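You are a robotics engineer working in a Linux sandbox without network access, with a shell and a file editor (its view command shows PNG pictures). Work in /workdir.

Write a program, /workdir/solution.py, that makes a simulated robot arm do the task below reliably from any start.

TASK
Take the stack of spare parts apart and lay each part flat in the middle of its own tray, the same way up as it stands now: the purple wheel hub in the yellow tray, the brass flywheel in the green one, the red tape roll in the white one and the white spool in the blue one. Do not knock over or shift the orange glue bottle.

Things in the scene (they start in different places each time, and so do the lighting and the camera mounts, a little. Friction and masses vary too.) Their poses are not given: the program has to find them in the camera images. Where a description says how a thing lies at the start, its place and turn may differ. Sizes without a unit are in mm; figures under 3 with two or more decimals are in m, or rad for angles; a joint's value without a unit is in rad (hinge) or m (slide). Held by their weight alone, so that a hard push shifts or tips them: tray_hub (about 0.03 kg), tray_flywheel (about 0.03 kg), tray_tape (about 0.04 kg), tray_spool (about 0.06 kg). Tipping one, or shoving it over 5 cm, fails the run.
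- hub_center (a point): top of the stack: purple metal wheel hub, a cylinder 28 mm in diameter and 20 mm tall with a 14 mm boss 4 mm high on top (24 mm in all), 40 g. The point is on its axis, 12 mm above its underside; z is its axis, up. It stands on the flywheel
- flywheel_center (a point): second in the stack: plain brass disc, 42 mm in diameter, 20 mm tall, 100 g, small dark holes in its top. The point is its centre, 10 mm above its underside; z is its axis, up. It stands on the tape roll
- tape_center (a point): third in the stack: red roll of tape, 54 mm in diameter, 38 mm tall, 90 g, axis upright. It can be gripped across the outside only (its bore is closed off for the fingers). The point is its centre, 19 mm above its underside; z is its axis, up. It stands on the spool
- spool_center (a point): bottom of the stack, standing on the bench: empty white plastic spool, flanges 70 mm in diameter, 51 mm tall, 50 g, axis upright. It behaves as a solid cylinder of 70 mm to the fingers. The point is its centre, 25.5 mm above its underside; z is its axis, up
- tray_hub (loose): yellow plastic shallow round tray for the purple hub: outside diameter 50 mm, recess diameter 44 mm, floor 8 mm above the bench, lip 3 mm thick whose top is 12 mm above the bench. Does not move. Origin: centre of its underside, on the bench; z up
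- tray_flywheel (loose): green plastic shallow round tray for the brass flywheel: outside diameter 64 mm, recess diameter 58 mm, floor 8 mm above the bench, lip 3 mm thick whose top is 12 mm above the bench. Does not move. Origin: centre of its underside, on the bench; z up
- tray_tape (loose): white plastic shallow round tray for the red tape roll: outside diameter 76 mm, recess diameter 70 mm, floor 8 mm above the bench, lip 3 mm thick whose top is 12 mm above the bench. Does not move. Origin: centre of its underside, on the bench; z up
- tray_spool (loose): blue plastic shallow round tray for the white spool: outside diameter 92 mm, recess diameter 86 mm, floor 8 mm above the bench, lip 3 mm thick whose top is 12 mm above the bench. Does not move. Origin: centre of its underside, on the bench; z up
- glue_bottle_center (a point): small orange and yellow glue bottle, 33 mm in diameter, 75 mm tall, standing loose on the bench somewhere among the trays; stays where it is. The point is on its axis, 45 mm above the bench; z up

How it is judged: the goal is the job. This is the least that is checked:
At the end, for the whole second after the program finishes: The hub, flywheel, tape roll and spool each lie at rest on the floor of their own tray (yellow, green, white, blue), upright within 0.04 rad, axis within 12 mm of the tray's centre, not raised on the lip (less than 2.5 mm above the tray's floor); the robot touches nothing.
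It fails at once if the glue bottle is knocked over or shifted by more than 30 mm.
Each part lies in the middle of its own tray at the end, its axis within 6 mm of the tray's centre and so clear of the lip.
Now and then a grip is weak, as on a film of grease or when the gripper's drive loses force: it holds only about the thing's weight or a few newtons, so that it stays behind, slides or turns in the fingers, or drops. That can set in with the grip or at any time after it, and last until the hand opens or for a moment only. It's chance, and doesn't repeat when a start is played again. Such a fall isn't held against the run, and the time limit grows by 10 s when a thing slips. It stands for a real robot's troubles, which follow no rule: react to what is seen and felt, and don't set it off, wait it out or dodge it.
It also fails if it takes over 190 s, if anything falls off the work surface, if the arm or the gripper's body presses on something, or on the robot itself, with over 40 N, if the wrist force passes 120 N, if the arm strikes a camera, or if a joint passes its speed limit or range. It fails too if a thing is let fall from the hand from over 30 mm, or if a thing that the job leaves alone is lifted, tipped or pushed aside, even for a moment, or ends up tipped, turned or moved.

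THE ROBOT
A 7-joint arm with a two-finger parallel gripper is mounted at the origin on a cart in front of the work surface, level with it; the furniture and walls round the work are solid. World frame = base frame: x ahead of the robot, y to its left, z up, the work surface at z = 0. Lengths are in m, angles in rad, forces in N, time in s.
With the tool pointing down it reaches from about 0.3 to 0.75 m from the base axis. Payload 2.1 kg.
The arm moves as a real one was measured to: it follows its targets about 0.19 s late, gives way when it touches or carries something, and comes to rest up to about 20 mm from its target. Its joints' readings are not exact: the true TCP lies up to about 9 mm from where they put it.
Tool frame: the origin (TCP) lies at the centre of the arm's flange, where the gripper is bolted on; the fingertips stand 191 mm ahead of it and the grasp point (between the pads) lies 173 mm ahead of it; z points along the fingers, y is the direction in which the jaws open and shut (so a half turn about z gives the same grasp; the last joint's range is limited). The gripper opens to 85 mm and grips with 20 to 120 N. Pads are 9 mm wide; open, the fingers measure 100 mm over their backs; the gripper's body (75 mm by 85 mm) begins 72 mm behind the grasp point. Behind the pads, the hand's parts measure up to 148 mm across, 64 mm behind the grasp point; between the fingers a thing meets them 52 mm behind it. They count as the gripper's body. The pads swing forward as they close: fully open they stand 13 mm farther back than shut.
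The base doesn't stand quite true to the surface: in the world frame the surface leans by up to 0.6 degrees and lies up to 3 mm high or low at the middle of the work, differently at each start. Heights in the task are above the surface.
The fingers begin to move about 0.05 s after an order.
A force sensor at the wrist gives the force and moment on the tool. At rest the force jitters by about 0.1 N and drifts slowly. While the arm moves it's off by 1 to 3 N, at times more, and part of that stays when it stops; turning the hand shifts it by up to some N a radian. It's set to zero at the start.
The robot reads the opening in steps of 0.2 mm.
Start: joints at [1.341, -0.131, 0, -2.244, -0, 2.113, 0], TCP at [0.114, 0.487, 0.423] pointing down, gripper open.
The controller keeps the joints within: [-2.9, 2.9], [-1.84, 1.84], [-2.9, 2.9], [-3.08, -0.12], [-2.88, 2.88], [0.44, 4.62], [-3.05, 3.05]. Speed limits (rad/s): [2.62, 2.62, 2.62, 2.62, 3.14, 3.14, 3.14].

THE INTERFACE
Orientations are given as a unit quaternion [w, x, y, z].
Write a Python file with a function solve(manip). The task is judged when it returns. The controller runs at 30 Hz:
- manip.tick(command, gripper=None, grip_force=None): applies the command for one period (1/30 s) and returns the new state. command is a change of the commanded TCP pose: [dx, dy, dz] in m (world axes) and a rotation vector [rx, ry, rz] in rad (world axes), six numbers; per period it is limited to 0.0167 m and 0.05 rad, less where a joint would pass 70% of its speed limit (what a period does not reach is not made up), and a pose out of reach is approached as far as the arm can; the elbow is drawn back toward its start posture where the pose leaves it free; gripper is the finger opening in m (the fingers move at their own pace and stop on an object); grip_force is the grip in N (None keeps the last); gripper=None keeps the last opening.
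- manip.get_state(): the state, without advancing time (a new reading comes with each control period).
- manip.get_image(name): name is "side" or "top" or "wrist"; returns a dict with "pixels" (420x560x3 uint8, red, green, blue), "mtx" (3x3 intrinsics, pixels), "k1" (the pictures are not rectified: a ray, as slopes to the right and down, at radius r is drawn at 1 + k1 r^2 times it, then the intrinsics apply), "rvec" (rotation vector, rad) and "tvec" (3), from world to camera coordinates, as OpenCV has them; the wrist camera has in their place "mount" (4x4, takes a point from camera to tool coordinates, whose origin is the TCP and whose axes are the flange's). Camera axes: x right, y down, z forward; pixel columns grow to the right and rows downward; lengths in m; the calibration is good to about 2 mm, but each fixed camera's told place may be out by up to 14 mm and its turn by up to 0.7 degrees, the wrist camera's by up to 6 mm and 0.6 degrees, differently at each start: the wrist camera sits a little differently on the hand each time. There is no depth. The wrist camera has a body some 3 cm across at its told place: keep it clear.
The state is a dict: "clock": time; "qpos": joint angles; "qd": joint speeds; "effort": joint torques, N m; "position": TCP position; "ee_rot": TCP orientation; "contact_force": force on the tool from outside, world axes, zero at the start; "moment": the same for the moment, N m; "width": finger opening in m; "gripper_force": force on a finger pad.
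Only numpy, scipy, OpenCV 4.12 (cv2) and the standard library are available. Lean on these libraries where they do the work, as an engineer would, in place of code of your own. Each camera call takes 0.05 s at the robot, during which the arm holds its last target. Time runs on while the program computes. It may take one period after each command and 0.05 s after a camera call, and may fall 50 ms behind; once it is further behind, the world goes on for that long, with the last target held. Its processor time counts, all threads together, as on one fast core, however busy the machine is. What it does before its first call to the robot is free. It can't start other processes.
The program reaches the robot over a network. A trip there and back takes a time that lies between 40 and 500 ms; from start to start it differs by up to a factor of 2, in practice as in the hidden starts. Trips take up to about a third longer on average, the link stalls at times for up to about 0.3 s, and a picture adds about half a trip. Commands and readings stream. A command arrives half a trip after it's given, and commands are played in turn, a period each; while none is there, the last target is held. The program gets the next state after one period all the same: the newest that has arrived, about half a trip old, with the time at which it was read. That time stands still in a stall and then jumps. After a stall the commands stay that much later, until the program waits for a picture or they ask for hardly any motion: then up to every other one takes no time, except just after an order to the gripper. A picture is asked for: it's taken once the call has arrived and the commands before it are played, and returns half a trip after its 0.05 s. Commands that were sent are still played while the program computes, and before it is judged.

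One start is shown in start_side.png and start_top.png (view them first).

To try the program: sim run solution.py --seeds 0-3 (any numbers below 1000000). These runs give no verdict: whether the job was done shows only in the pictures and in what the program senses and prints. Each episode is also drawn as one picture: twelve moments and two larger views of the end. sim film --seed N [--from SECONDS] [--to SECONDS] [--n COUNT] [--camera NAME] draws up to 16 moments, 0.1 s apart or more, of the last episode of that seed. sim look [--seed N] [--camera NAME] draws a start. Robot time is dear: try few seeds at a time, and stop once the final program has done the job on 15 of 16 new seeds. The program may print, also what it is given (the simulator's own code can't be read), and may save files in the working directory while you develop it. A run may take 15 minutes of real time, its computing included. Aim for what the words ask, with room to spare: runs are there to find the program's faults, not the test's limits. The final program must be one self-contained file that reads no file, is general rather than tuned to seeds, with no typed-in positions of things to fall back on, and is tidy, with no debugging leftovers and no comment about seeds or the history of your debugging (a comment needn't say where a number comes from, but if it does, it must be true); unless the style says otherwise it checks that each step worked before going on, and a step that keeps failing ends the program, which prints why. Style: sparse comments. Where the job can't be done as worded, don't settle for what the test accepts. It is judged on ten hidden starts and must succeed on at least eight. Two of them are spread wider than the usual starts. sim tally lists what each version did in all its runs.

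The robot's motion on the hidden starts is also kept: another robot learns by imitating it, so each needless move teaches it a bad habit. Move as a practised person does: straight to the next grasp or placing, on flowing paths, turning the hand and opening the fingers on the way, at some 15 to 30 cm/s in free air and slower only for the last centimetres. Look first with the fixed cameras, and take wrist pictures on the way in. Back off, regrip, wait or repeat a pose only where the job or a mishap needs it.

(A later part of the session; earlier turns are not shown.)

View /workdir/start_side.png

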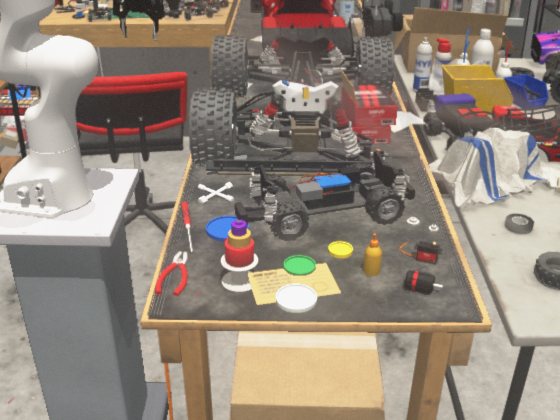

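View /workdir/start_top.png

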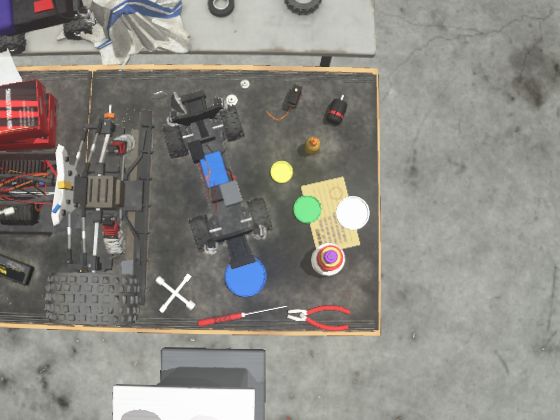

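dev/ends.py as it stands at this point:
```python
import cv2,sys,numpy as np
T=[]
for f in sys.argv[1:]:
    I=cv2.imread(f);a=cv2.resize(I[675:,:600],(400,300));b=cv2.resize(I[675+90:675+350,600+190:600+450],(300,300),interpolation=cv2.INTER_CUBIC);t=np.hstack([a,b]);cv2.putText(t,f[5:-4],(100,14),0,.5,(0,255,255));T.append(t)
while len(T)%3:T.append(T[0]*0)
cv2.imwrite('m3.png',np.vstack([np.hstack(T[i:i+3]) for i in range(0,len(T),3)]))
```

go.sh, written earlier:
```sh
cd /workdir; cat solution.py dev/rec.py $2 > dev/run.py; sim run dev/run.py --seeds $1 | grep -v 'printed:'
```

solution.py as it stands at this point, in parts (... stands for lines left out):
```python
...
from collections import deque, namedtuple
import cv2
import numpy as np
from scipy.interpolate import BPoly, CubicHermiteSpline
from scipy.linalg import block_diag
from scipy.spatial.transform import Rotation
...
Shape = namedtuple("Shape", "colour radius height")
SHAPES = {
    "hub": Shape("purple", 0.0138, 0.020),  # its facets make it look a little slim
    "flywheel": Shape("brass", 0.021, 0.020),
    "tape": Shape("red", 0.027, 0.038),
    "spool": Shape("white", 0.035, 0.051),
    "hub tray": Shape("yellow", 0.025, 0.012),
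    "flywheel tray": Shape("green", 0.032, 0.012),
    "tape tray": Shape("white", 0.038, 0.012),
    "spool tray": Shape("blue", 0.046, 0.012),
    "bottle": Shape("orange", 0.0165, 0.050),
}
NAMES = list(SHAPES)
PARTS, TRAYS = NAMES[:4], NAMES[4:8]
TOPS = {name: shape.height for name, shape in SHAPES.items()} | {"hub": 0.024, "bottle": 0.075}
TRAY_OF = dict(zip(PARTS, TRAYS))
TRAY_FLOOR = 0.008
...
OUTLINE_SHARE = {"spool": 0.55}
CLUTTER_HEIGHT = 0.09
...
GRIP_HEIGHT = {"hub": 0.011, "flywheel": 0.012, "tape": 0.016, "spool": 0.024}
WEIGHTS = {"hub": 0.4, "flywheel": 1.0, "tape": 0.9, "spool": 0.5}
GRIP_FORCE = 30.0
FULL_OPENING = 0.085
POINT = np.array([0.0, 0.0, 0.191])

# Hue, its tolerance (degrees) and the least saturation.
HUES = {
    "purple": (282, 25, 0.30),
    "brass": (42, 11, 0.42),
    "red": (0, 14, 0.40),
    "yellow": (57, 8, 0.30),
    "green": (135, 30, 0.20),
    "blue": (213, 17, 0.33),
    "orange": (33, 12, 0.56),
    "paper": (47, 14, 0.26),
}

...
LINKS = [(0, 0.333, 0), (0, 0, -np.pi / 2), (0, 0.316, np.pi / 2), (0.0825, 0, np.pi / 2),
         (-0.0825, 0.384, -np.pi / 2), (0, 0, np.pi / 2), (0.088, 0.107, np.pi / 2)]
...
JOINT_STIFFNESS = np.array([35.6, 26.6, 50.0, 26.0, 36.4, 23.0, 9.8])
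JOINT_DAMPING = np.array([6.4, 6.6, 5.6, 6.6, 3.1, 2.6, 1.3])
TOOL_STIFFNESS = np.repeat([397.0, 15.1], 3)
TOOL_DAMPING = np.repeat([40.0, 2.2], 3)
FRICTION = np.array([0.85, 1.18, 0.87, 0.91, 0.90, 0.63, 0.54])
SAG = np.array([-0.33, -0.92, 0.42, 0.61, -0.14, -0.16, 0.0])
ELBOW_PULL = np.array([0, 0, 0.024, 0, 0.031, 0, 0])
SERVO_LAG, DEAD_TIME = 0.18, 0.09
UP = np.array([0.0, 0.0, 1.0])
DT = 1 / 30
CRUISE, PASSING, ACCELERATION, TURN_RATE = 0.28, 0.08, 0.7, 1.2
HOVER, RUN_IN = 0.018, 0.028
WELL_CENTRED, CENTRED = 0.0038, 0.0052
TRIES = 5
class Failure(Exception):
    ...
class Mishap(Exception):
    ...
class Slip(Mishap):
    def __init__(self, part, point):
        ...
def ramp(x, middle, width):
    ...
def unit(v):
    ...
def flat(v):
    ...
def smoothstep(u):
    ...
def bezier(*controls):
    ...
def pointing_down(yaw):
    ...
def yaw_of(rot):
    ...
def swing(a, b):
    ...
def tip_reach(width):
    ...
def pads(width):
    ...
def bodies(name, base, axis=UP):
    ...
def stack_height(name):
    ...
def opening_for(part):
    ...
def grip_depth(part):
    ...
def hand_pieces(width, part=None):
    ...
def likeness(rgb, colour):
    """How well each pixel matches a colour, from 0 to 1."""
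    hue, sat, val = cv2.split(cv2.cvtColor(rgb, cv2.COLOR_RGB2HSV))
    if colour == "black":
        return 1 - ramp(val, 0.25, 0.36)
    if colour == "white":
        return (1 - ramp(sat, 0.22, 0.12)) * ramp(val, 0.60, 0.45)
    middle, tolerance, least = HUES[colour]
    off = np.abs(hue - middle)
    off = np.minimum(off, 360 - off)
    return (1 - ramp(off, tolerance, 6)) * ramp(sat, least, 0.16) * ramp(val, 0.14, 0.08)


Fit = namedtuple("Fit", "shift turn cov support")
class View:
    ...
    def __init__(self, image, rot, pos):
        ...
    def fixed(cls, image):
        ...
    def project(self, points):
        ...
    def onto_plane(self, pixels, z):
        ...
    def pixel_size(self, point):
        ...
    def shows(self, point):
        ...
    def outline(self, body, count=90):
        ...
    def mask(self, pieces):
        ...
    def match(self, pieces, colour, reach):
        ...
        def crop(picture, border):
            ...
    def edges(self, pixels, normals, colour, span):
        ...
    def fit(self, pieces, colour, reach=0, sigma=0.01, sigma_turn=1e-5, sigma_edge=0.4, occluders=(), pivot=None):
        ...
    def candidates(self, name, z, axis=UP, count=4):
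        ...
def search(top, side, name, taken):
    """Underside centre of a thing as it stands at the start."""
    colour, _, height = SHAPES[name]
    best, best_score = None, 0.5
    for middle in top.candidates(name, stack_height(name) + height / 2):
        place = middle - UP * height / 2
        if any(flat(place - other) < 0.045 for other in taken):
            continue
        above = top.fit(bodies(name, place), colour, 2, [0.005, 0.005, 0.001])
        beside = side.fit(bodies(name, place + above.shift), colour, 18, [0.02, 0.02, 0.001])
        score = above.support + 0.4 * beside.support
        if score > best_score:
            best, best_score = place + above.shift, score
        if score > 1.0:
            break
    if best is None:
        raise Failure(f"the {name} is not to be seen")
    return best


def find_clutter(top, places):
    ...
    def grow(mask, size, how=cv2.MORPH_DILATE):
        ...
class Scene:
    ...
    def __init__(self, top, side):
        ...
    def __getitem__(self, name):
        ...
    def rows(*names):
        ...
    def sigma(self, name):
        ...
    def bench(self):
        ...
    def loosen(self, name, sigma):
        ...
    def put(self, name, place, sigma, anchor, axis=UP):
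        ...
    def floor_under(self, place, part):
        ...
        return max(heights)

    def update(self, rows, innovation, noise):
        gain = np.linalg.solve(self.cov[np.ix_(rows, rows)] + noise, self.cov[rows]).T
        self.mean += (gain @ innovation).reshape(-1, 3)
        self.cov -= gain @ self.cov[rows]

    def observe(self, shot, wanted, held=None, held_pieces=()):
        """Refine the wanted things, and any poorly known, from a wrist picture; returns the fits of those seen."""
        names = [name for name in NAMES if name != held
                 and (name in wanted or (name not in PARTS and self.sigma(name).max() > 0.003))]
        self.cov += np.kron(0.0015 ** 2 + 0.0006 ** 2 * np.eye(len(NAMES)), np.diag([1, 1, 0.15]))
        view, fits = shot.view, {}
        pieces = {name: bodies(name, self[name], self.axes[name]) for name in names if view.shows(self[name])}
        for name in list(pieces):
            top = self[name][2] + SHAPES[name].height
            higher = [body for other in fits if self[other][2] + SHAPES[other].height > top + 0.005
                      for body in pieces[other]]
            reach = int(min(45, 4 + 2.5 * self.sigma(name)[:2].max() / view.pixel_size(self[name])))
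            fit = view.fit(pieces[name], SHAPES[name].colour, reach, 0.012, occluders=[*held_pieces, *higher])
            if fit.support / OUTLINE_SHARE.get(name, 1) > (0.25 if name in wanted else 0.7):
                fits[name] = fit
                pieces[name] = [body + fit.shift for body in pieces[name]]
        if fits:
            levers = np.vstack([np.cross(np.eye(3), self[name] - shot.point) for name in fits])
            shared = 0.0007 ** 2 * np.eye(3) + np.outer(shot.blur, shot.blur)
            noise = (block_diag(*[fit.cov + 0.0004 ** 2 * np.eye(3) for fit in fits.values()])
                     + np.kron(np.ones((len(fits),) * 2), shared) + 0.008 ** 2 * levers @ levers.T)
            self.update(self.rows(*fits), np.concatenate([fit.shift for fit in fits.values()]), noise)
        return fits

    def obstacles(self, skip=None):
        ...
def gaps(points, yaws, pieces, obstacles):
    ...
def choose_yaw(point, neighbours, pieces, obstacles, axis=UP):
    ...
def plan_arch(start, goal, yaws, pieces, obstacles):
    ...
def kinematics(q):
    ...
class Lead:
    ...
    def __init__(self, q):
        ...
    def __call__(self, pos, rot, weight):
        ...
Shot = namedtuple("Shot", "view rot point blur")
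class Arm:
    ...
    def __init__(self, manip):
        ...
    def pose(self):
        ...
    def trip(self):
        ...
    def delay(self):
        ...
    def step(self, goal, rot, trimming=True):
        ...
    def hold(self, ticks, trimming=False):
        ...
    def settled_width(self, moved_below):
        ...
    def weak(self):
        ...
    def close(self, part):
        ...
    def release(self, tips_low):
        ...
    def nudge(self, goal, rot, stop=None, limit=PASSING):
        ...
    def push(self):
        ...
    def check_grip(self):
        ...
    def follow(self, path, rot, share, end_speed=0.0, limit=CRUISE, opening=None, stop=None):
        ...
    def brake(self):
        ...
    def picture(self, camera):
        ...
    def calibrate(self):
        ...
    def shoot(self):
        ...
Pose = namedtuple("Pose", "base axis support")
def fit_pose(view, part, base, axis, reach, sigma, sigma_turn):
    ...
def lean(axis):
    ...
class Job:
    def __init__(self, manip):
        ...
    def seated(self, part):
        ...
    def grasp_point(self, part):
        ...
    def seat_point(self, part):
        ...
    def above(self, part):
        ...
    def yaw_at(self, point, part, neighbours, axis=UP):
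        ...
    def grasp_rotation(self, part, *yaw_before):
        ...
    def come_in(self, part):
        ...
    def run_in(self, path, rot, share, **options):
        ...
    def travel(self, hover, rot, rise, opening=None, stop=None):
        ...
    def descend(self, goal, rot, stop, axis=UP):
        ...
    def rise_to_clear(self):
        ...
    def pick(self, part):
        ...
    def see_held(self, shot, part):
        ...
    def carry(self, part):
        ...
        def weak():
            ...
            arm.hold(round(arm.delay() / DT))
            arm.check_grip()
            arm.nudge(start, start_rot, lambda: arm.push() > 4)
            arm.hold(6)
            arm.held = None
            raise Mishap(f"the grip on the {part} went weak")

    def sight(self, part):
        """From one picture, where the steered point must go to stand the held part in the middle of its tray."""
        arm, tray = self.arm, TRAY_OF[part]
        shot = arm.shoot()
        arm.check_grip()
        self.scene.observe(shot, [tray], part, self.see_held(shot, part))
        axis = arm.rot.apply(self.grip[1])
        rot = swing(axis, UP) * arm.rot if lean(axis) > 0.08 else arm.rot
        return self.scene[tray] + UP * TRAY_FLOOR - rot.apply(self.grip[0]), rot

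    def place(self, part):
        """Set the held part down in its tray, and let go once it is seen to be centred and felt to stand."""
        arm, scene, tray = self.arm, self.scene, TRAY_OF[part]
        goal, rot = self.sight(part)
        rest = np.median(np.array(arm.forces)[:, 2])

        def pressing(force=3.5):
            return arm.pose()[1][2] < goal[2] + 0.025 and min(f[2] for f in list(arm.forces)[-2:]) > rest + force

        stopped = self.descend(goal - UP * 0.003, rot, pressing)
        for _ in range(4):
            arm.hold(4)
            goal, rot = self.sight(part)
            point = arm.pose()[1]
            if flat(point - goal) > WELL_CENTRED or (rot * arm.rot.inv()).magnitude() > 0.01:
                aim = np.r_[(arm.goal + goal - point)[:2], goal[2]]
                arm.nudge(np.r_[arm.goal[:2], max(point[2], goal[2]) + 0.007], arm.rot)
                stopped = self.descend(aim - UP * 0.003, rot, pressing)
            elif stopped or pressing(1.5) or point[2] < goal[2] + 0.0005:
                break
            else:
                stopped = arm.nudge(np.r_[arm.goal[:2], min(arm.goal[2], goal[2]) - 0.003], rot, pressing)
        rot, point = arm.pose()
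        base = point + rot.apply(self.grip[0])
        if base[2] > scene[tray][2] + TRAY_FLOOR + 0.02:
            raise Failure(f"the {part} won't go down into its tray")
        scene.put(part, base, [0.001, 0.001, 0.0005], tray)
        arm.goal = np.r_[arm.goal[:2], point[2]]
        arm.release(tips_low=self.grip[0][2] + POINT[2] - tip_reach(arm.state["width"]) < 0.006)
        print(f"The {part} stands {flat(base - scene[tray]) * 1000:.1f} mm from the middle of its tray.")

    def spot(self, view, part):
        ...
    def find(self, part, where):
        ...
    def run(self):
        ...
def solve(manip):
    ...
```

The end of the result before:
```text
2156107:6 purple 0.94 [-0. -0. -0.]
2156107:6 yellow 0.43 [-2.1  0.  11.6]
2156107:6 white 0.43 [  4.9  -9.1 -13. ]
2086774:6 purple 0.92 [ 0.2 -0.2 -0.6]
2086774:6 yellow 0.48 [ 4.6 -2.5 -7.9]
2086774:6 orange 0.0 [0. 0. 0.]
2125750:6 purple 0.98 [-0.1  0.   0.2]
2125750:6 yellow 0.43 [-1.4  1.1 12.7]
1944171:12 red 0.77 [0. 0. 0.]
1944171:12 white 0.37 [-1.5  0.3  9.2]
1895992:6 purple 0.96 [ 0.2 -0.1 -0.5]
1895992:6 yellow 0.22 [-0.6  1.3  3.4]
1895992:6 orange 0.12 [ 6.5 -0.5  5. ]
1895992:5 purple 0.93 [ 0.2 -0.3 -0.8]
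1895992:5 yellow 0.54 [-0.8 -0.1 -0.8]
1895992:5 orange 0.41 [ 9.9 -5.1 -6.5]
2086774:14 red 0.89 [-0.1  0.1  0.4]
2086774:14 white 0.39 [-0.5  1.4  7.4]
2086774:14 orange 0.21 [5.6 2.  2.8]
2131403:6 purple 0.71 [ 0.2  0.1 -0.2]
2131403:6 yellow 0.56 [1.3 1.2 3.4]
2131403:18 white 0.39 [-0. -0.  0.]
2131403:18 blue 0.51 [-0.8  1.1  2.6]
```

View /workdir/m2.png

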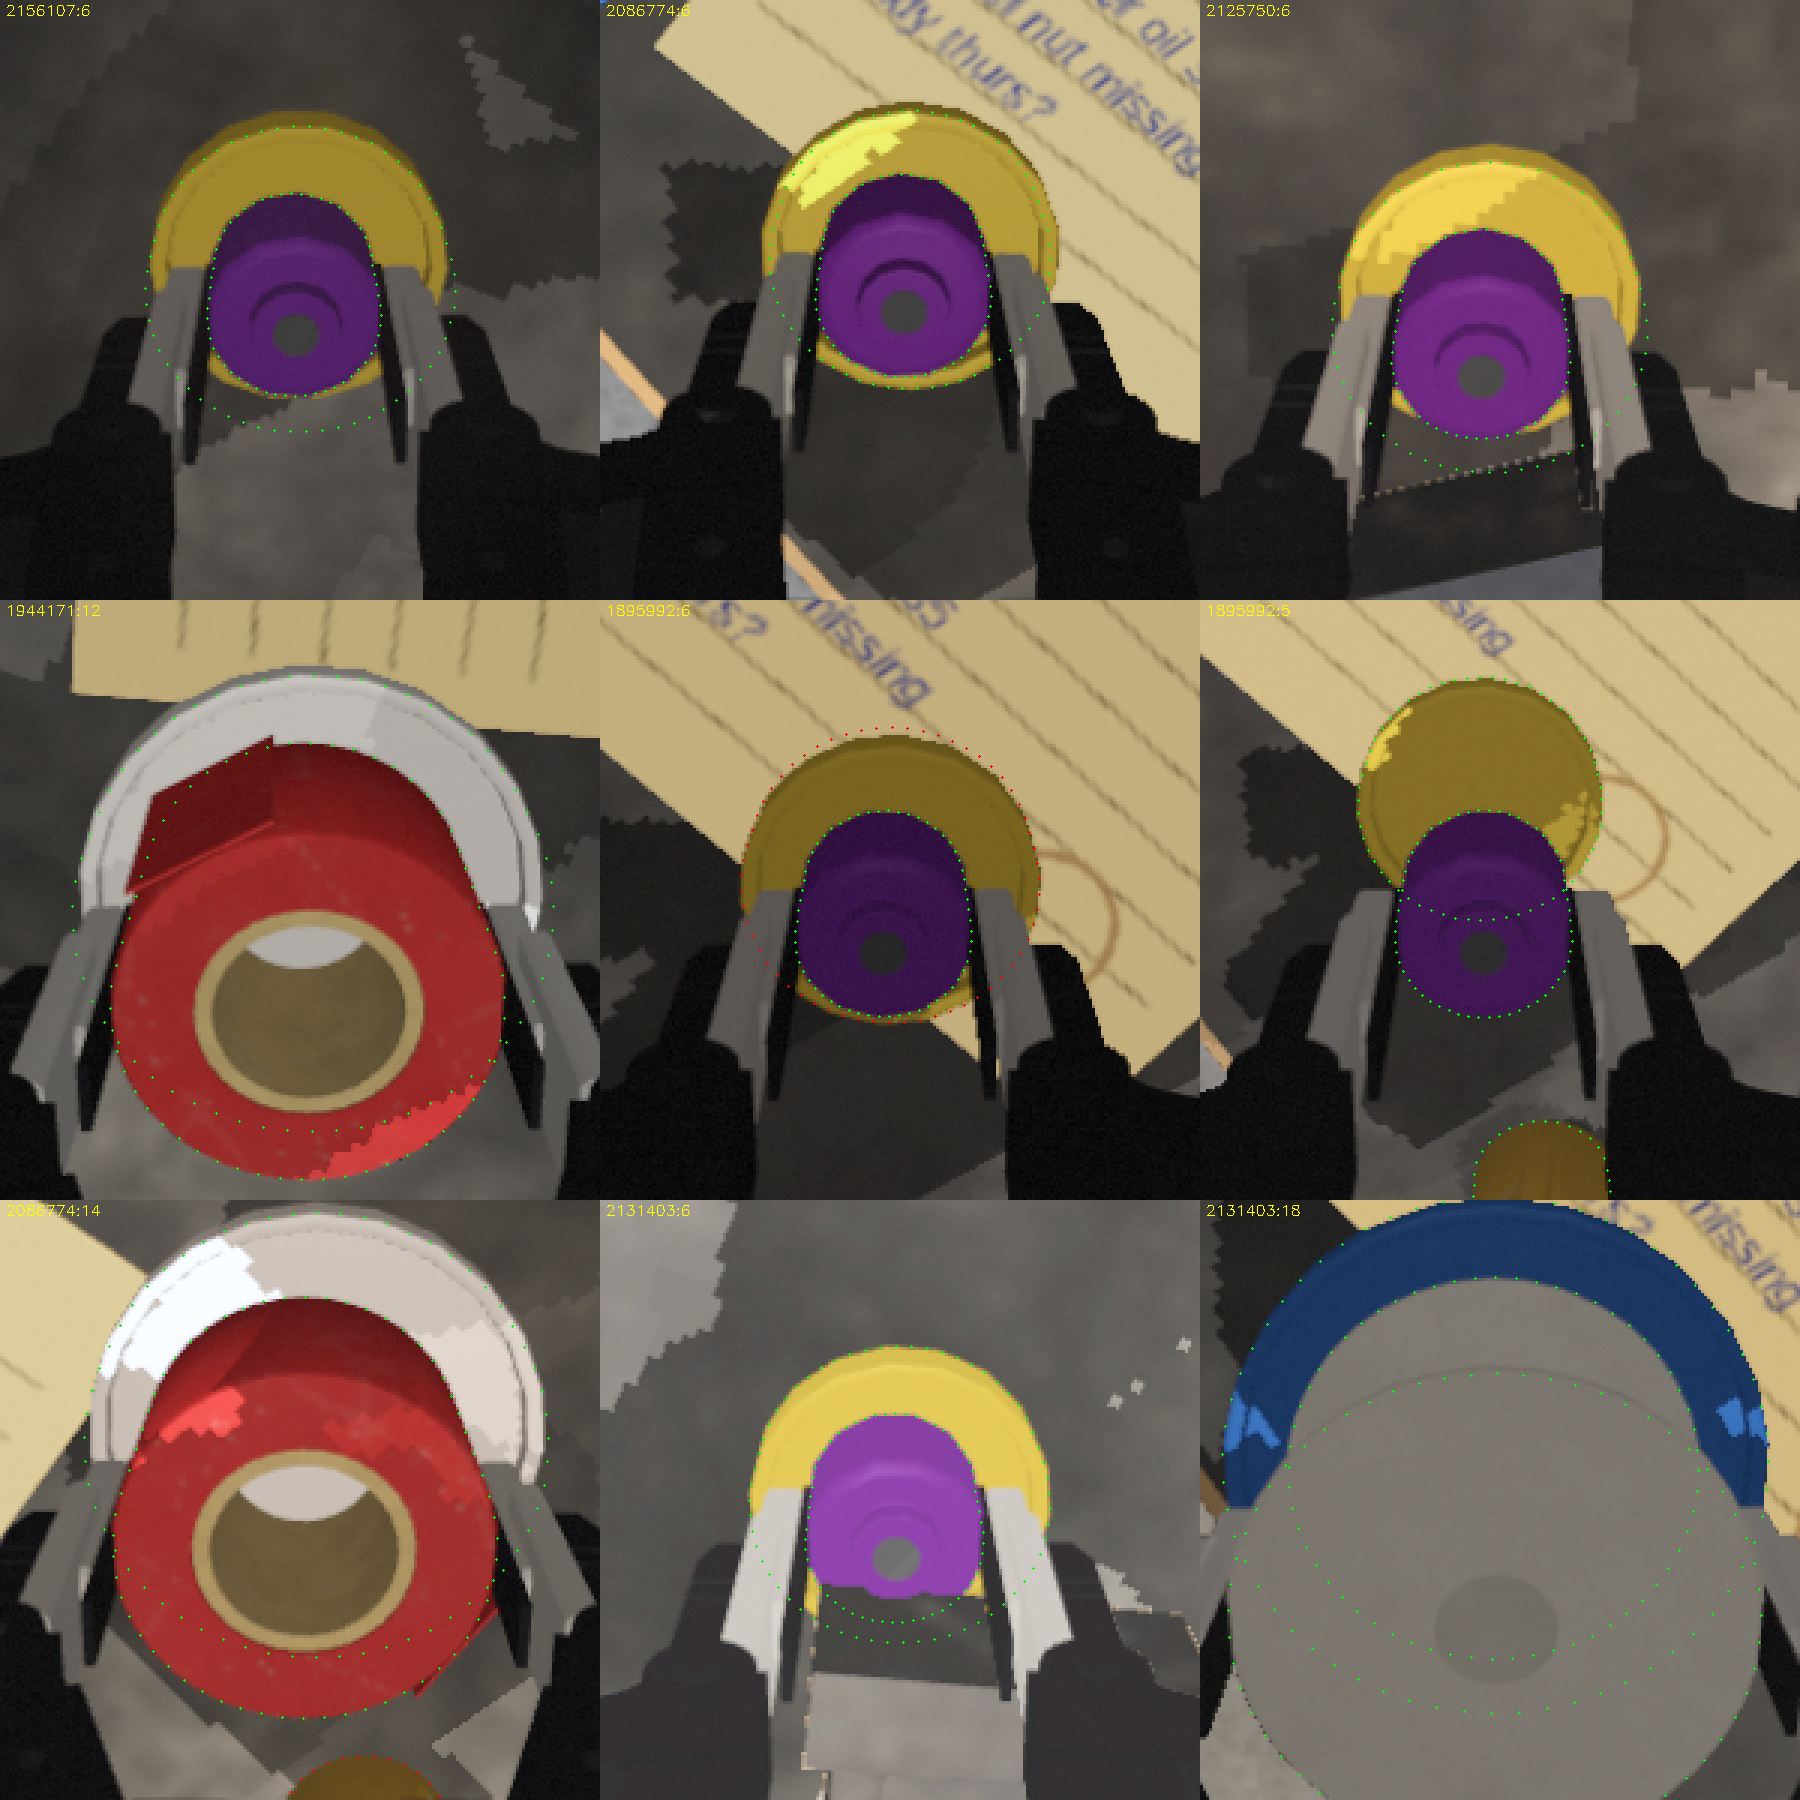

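```bash
cd /workdir; python3 - <<'E'
s=open('solution.py').read()
def rep(a,b,n=1):
    global s
    assert s.count(a)>=1,a
    s=s.replace(a,b)
rep('"yellow": (57, 8, 0.30)','"yellow": (54, 14, 0.52)')
rep('''    middle, tolerance, least = HUES[colour]
''','''    if colour == "yellow":  # bright light bleaches it and shifts its hue
        sat = sat + 0.02 * (hue - 50).clip(0, 10)
    middle, tolerance, least = HUES[colour]
''')
rep("ramp(val, 0.60, 0.45)","ramp(val, 0.5, 0.6)")
rep("ramp(val, 0.14, 0.08)","ramp(val, 0.12, 0.08)")
rep("held=None, held_pieces=()):","held=None, held_pieces=(), depth=True):")
rep('''            fit = view.fit(pieces[name], SHAPES[name].colour, reach, 0.012, occluders=[*held_pieces, *higher])
''','''            fit = view.fit(pieces[name], SHAPES[name].colour, reach, [0.012, 0.012, 0.012 if depth else 0.0005],
                           occluders=[*held_pieces, *higher])
            if not depth:
                ray = 0.1 * (self[name] - view.pos)
                fit = fit._replace(cov=fit.cov + np.outer(ray, ray))
''')
rep("def sight(self, part):","def sight(self, part, depth):")
rep("self.see_held(shot, part))","self.see_held(shot, part), depth)")
rep("        goal, rot = self.sight(part)\n        rest","        goal, rot = self.sight(part, depth=True)\n        rest")
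rep("            goal, rot = self.sight(part)\n","            goal, rot = self.sight(part, depth=False)\n")
open('solution.py','w').write(s)
E
cat > dev/replay.py <<'E'
import pickle,sys,numpy as np,glob,collections
sys.path.insert(0,'.')
from solution import *
np.set_printoptions(precision=2,suppress=True,linewidth=170)
R=collections.defaultdict(list)
for fn in glob.glob('data/r_*'):
    L=pickle.load(open(fn,'rb'))
    for j,rv,tv,pieces,col,ar,kw,f in L['fits']:
        n,im=L['pics'][j][:2];r=Rotation.from_rotvec(rv).inv();v=View(im,r,-r.apply(tv));g=v.fit(pieces,col,*ar,**kw)
        if max(f[3],g[3])>.35: R[n,col,len(pieces)].append((f[3],g[3],f[0][2]*1e3,g[0][2]*1e3))
for k in sorted(R):
    a=np.array(R[k]);print(k,len(a),'support',a[:,:2].mean(0),'min',a[:,:2].min(0),'dz mean',a[:,2:].mean(0),'sd',a[:,2:].std(0))
E
python3 dev/replay.py; cat > dev/t_top2.py <<'E'
import pickle,sys,numpy as np,glob,cv2
sys.path.insert(0,'.')
from solution import *
s=pickle.load(open(sorted(glob.glob('data/s_*'))[0],'rb'));tiles=[]
class NoSide:
    def fit(s,*a): return Fit(0,0,0,0.)
for i in range(5,47):
    px=cv2.imread(f'pics/look_{i}.png');top=View.fixed(dict(s['top'],pixels=px[...,::-1].copy()))
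    try: sc=Scene(top,NoSide())
    except Failure as e: print(i,e);continue
    for n in ['hub']+TRAYS+['bottle']: cv2.putText(px,n[0].upper() if n not in TRAYS else n[0],tuple(top.project(sc[n][None])[0].astype(int)+[-4,4]),0,.45,(0,0,0),1)
    tiles.append(px[100:330,200:410])
while len(tiles)%9: tiles.append(tiles[0]*0)
cv2.imwrite('m.png',np.vstack([np.hstack(tiles[i:i+9]) for i in range(0,len(tiles),9)]))
E
python3 dev/t_top2.py
```

View /workdir/m.png

```text
('side', 'blue', 1) 18 support [0.91 0.43] min [0.74 0.  ] dz mean [-0.03 -0.02] sd [0.07 0.07]
('side', 'green', 1) 18 support [0.97 0.47] min [0.63 0.  ] dz mean [-0.03 -0.02] sd [0.05 0.05]
('side', 'orange', 1) 18 support [0.9  0.45] min [0.63 0.  ] dz mean [-0.02 -0.01] sd [0.04 0.05]
('side', 'purple', 1) 18 support [0.99 0.49] min [0.93 0.  ] dz mean [-0.01 -0.01] sd [0.05 0.05]
('side', 'white', 1) 18 support [0.92 0.49] min [0.6 0. ] dz mean [-0.02 -0.02] sd [0.05 0.06]
('side', 'yellow', 1) 21 support [0.73 0.37] min [0.34 0.  ] dz mean [-0.01  0.  ] sd [0.07 0.07]
('wrist', 'black', 2) 9 support [0.92 0.92] min [0.88 0.88] dz mean [-1.28 -1.28] sd [2.57 2.57]
('wrist', 'blue', 1) 50 support [0.62 0.62] min [0.38 0.38] dz mean [0.67 0.67] sd [2.34 2.34]
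('wrist', 'brass', 1) 49 support [0.81 0.81] min [0.5 0.5] dz mean [-0.4 -0.4] sd [1.66 1.66]
('wrist', 'green', 1) 38 support [0.7 0.7] min [0.46 0.46] dz mean [-0.88 -0.88] sd [3.03 3.03]
('wrist', 'orange', 1) 21 support [0.65 0.65] min [0.37 0.37] dz mean [-0.18 -0.18] sd [3.99 3.99]
('wrist', 'purple', 1) 41 support [0.94 0.94] min [0.71 0.71] dz mean [-0.55 -0.55] sd [1.82 1.82]
('wrist', 'red', 1) 58 support [0.74 0.74] min [0.52 0.52] dz mean [1.55 1.55] sd [2.22 2.22]
('wrist', 'white', 1) 46 support [0.53 0.56] min [0.34 0.36] dz mean [ 0.23 -0.12] sd [5.49 4.44]
('wrist', 'white', 2) 35 support [0.49 0.48] min [0.19 0.35] dz mean [0.8  1.01] sd [3.15 3.85]
('wrist', 'yellow', 1) 41 support [0.61 0.71] min [0.22 0.41] dz mean [ 0.34 -0.72] sd [6.09 3.42]
```

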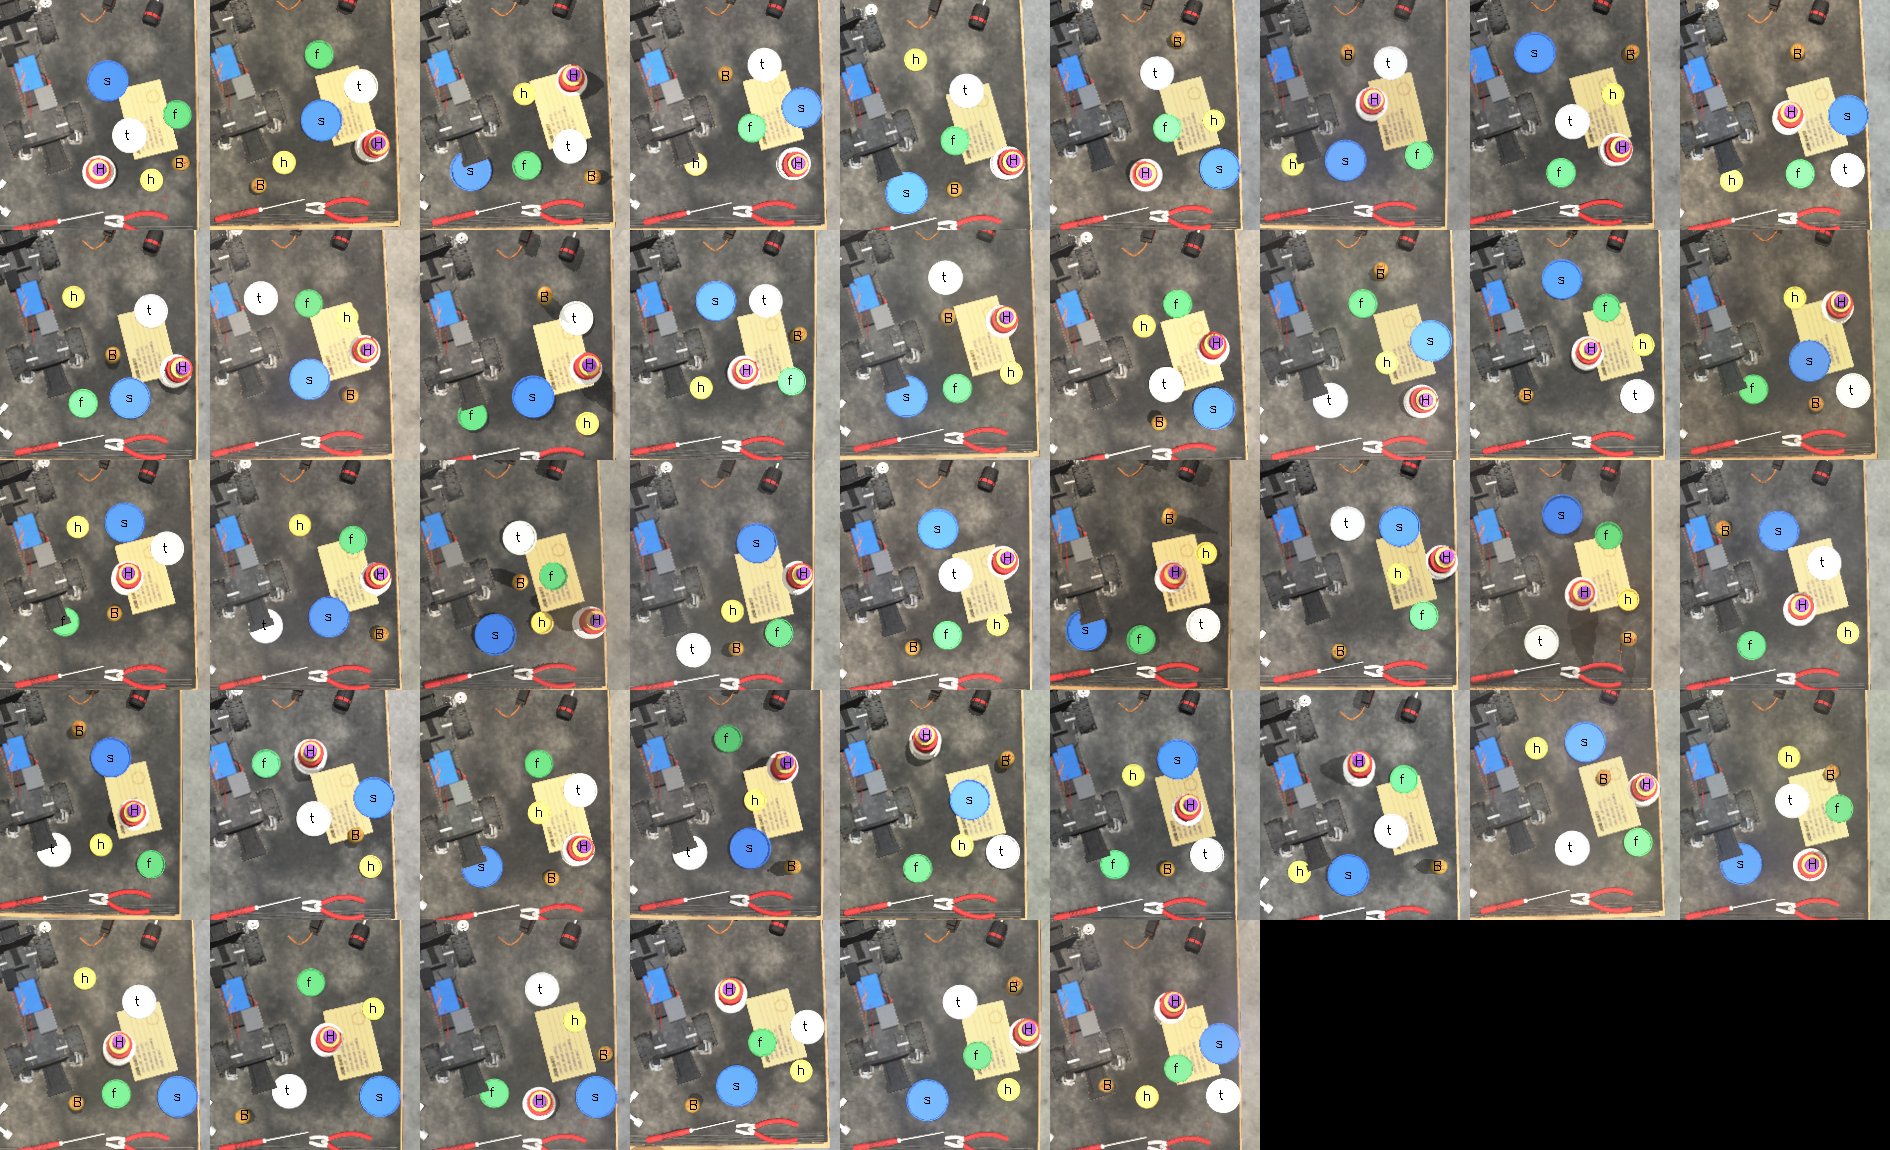

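```bash
cd /workdir; sed -i 's/best, best_score = None, 0.5/best, best_score = None, 0.38/' solution.py; cat > dev/drop.py <<'E'

# ---- fault injection
_F = dict(n=0, done=set(), left=0, job=None, when=None, rng=None)
_oj = Job.run
def _run(self): _F['job'] = self; _F['rng'] = np.random.default_rng(int(self.scene.mean.sum()*1e6)); _oj(self)
Job.run = _run
def _tick(s, c, gripper=None, grip_force=None):
    job = _F['job']; held = job.arm.held
    if held and held not in _F['done'] and held in DROP_PARTS:
        if _F['n'] == 0: _F['when'] = _F['rng'].integers(*DROP_WHEN)
        _F['n'] += 1
        if _F['n'] > _F['when']:
            _F['done'].add(held); _F['left'] = DROP_TICKS; _F['w'] = 2*SHAPES[held].radius + .001; print('  [inject]', held, round(job.arm.state['clock'],2), job.arm.goal.round(3))
    else: _F['n'] = 0
    if _F['left'] > 0: _F['left'] -= 1; gripper = _F['w']
    return s.m.tick(c, gripper=gripper, grip_force=grip_force)
_M.tick = _tick
E
echo 'DROP_PARTS=PARTS; DROP_WHEN=(10,42); DROP_TICKS=6' | cat dev/drop.py - > dev/d1.py; bash dev/go.sh 9-11 dev/d1.py
```

```text
seed 9: ran (12.96 s, 0.67 s of it while the program computed)
  peaks (forces smoothed over 0.04 s; joint_speed as a share of its limit): {'wrist_N': 3.36, 'joint_speed': 0.23}
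      [inject] hub 8.72 [ 0.633 -0.177  0.084]
    At 9.8 s the hub slipped in the fingers.
    Stopped: the hub has fallen on its side.
    log 2086444
seed 10: ran (51.6 s, 0.96 s of it while the program computed)
  peaks (forces smoothed over 0.04 s; joint_speed as a share of its limit): {'wrist_N': 12.93, 'joint_speed': 0.4}
      [inject] hub 7.49 [ 0.593 -0.351  0.086]
    At 8.4 s the hub slipped in the fingers.
    The hub stands 1.9 mm from the middle of its tray.
      [inject] flywheel 17.64 [ 0.558 -0.335  0.107]
    At 18.4 s the flywheel slipped in the fingers.
    The flywheel stands 2.6 mm from the middle of its tray.
      [inject] tape 29.82 [ 0.586 -0.253  0.096]
    At 30.6 s the tape slipped in the fingers.
    The tape stands 1.3 mm from the middle of its tray.
      [inject] spool 41.66 [ 0.513 -0.382  0.058]
    At 42.6 s the spool slipped in the fingers.
    The spool stands 2.3 mm from the middle of its tray.
    All four parts are in their trays.
    log 2273492
seed 11: ran (11.34 s, 0.42 s of it while the program computed)
  peaks (forces smoothed over 0.04 s; joint_speed as a share of its limit): {'wrist_N': 4.06, 'joint_speed': 0.26}
      [inject] hub 7.51 [ 0.412 -0.383  0.096]
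    At 8.3 s the hub slipped in the fingers.
    Stopped: the hub has fallen on its side.
    log 2110951
seed 9 drawn, picture: /workdir/pics/film_30_9.png
seed 10 drawn, picture: /workdir/pics/film_30_10.png
seed 11 drawn, picture: /workdir/pics/film_30_11.png
3 run
```

```bash
cd /workdir; python3 dev/ends.py pics/film_30_*; python3 dev/show.py 2273492 >/dev/null
```

View /workdir/m3.png

View /workdir/m2.png

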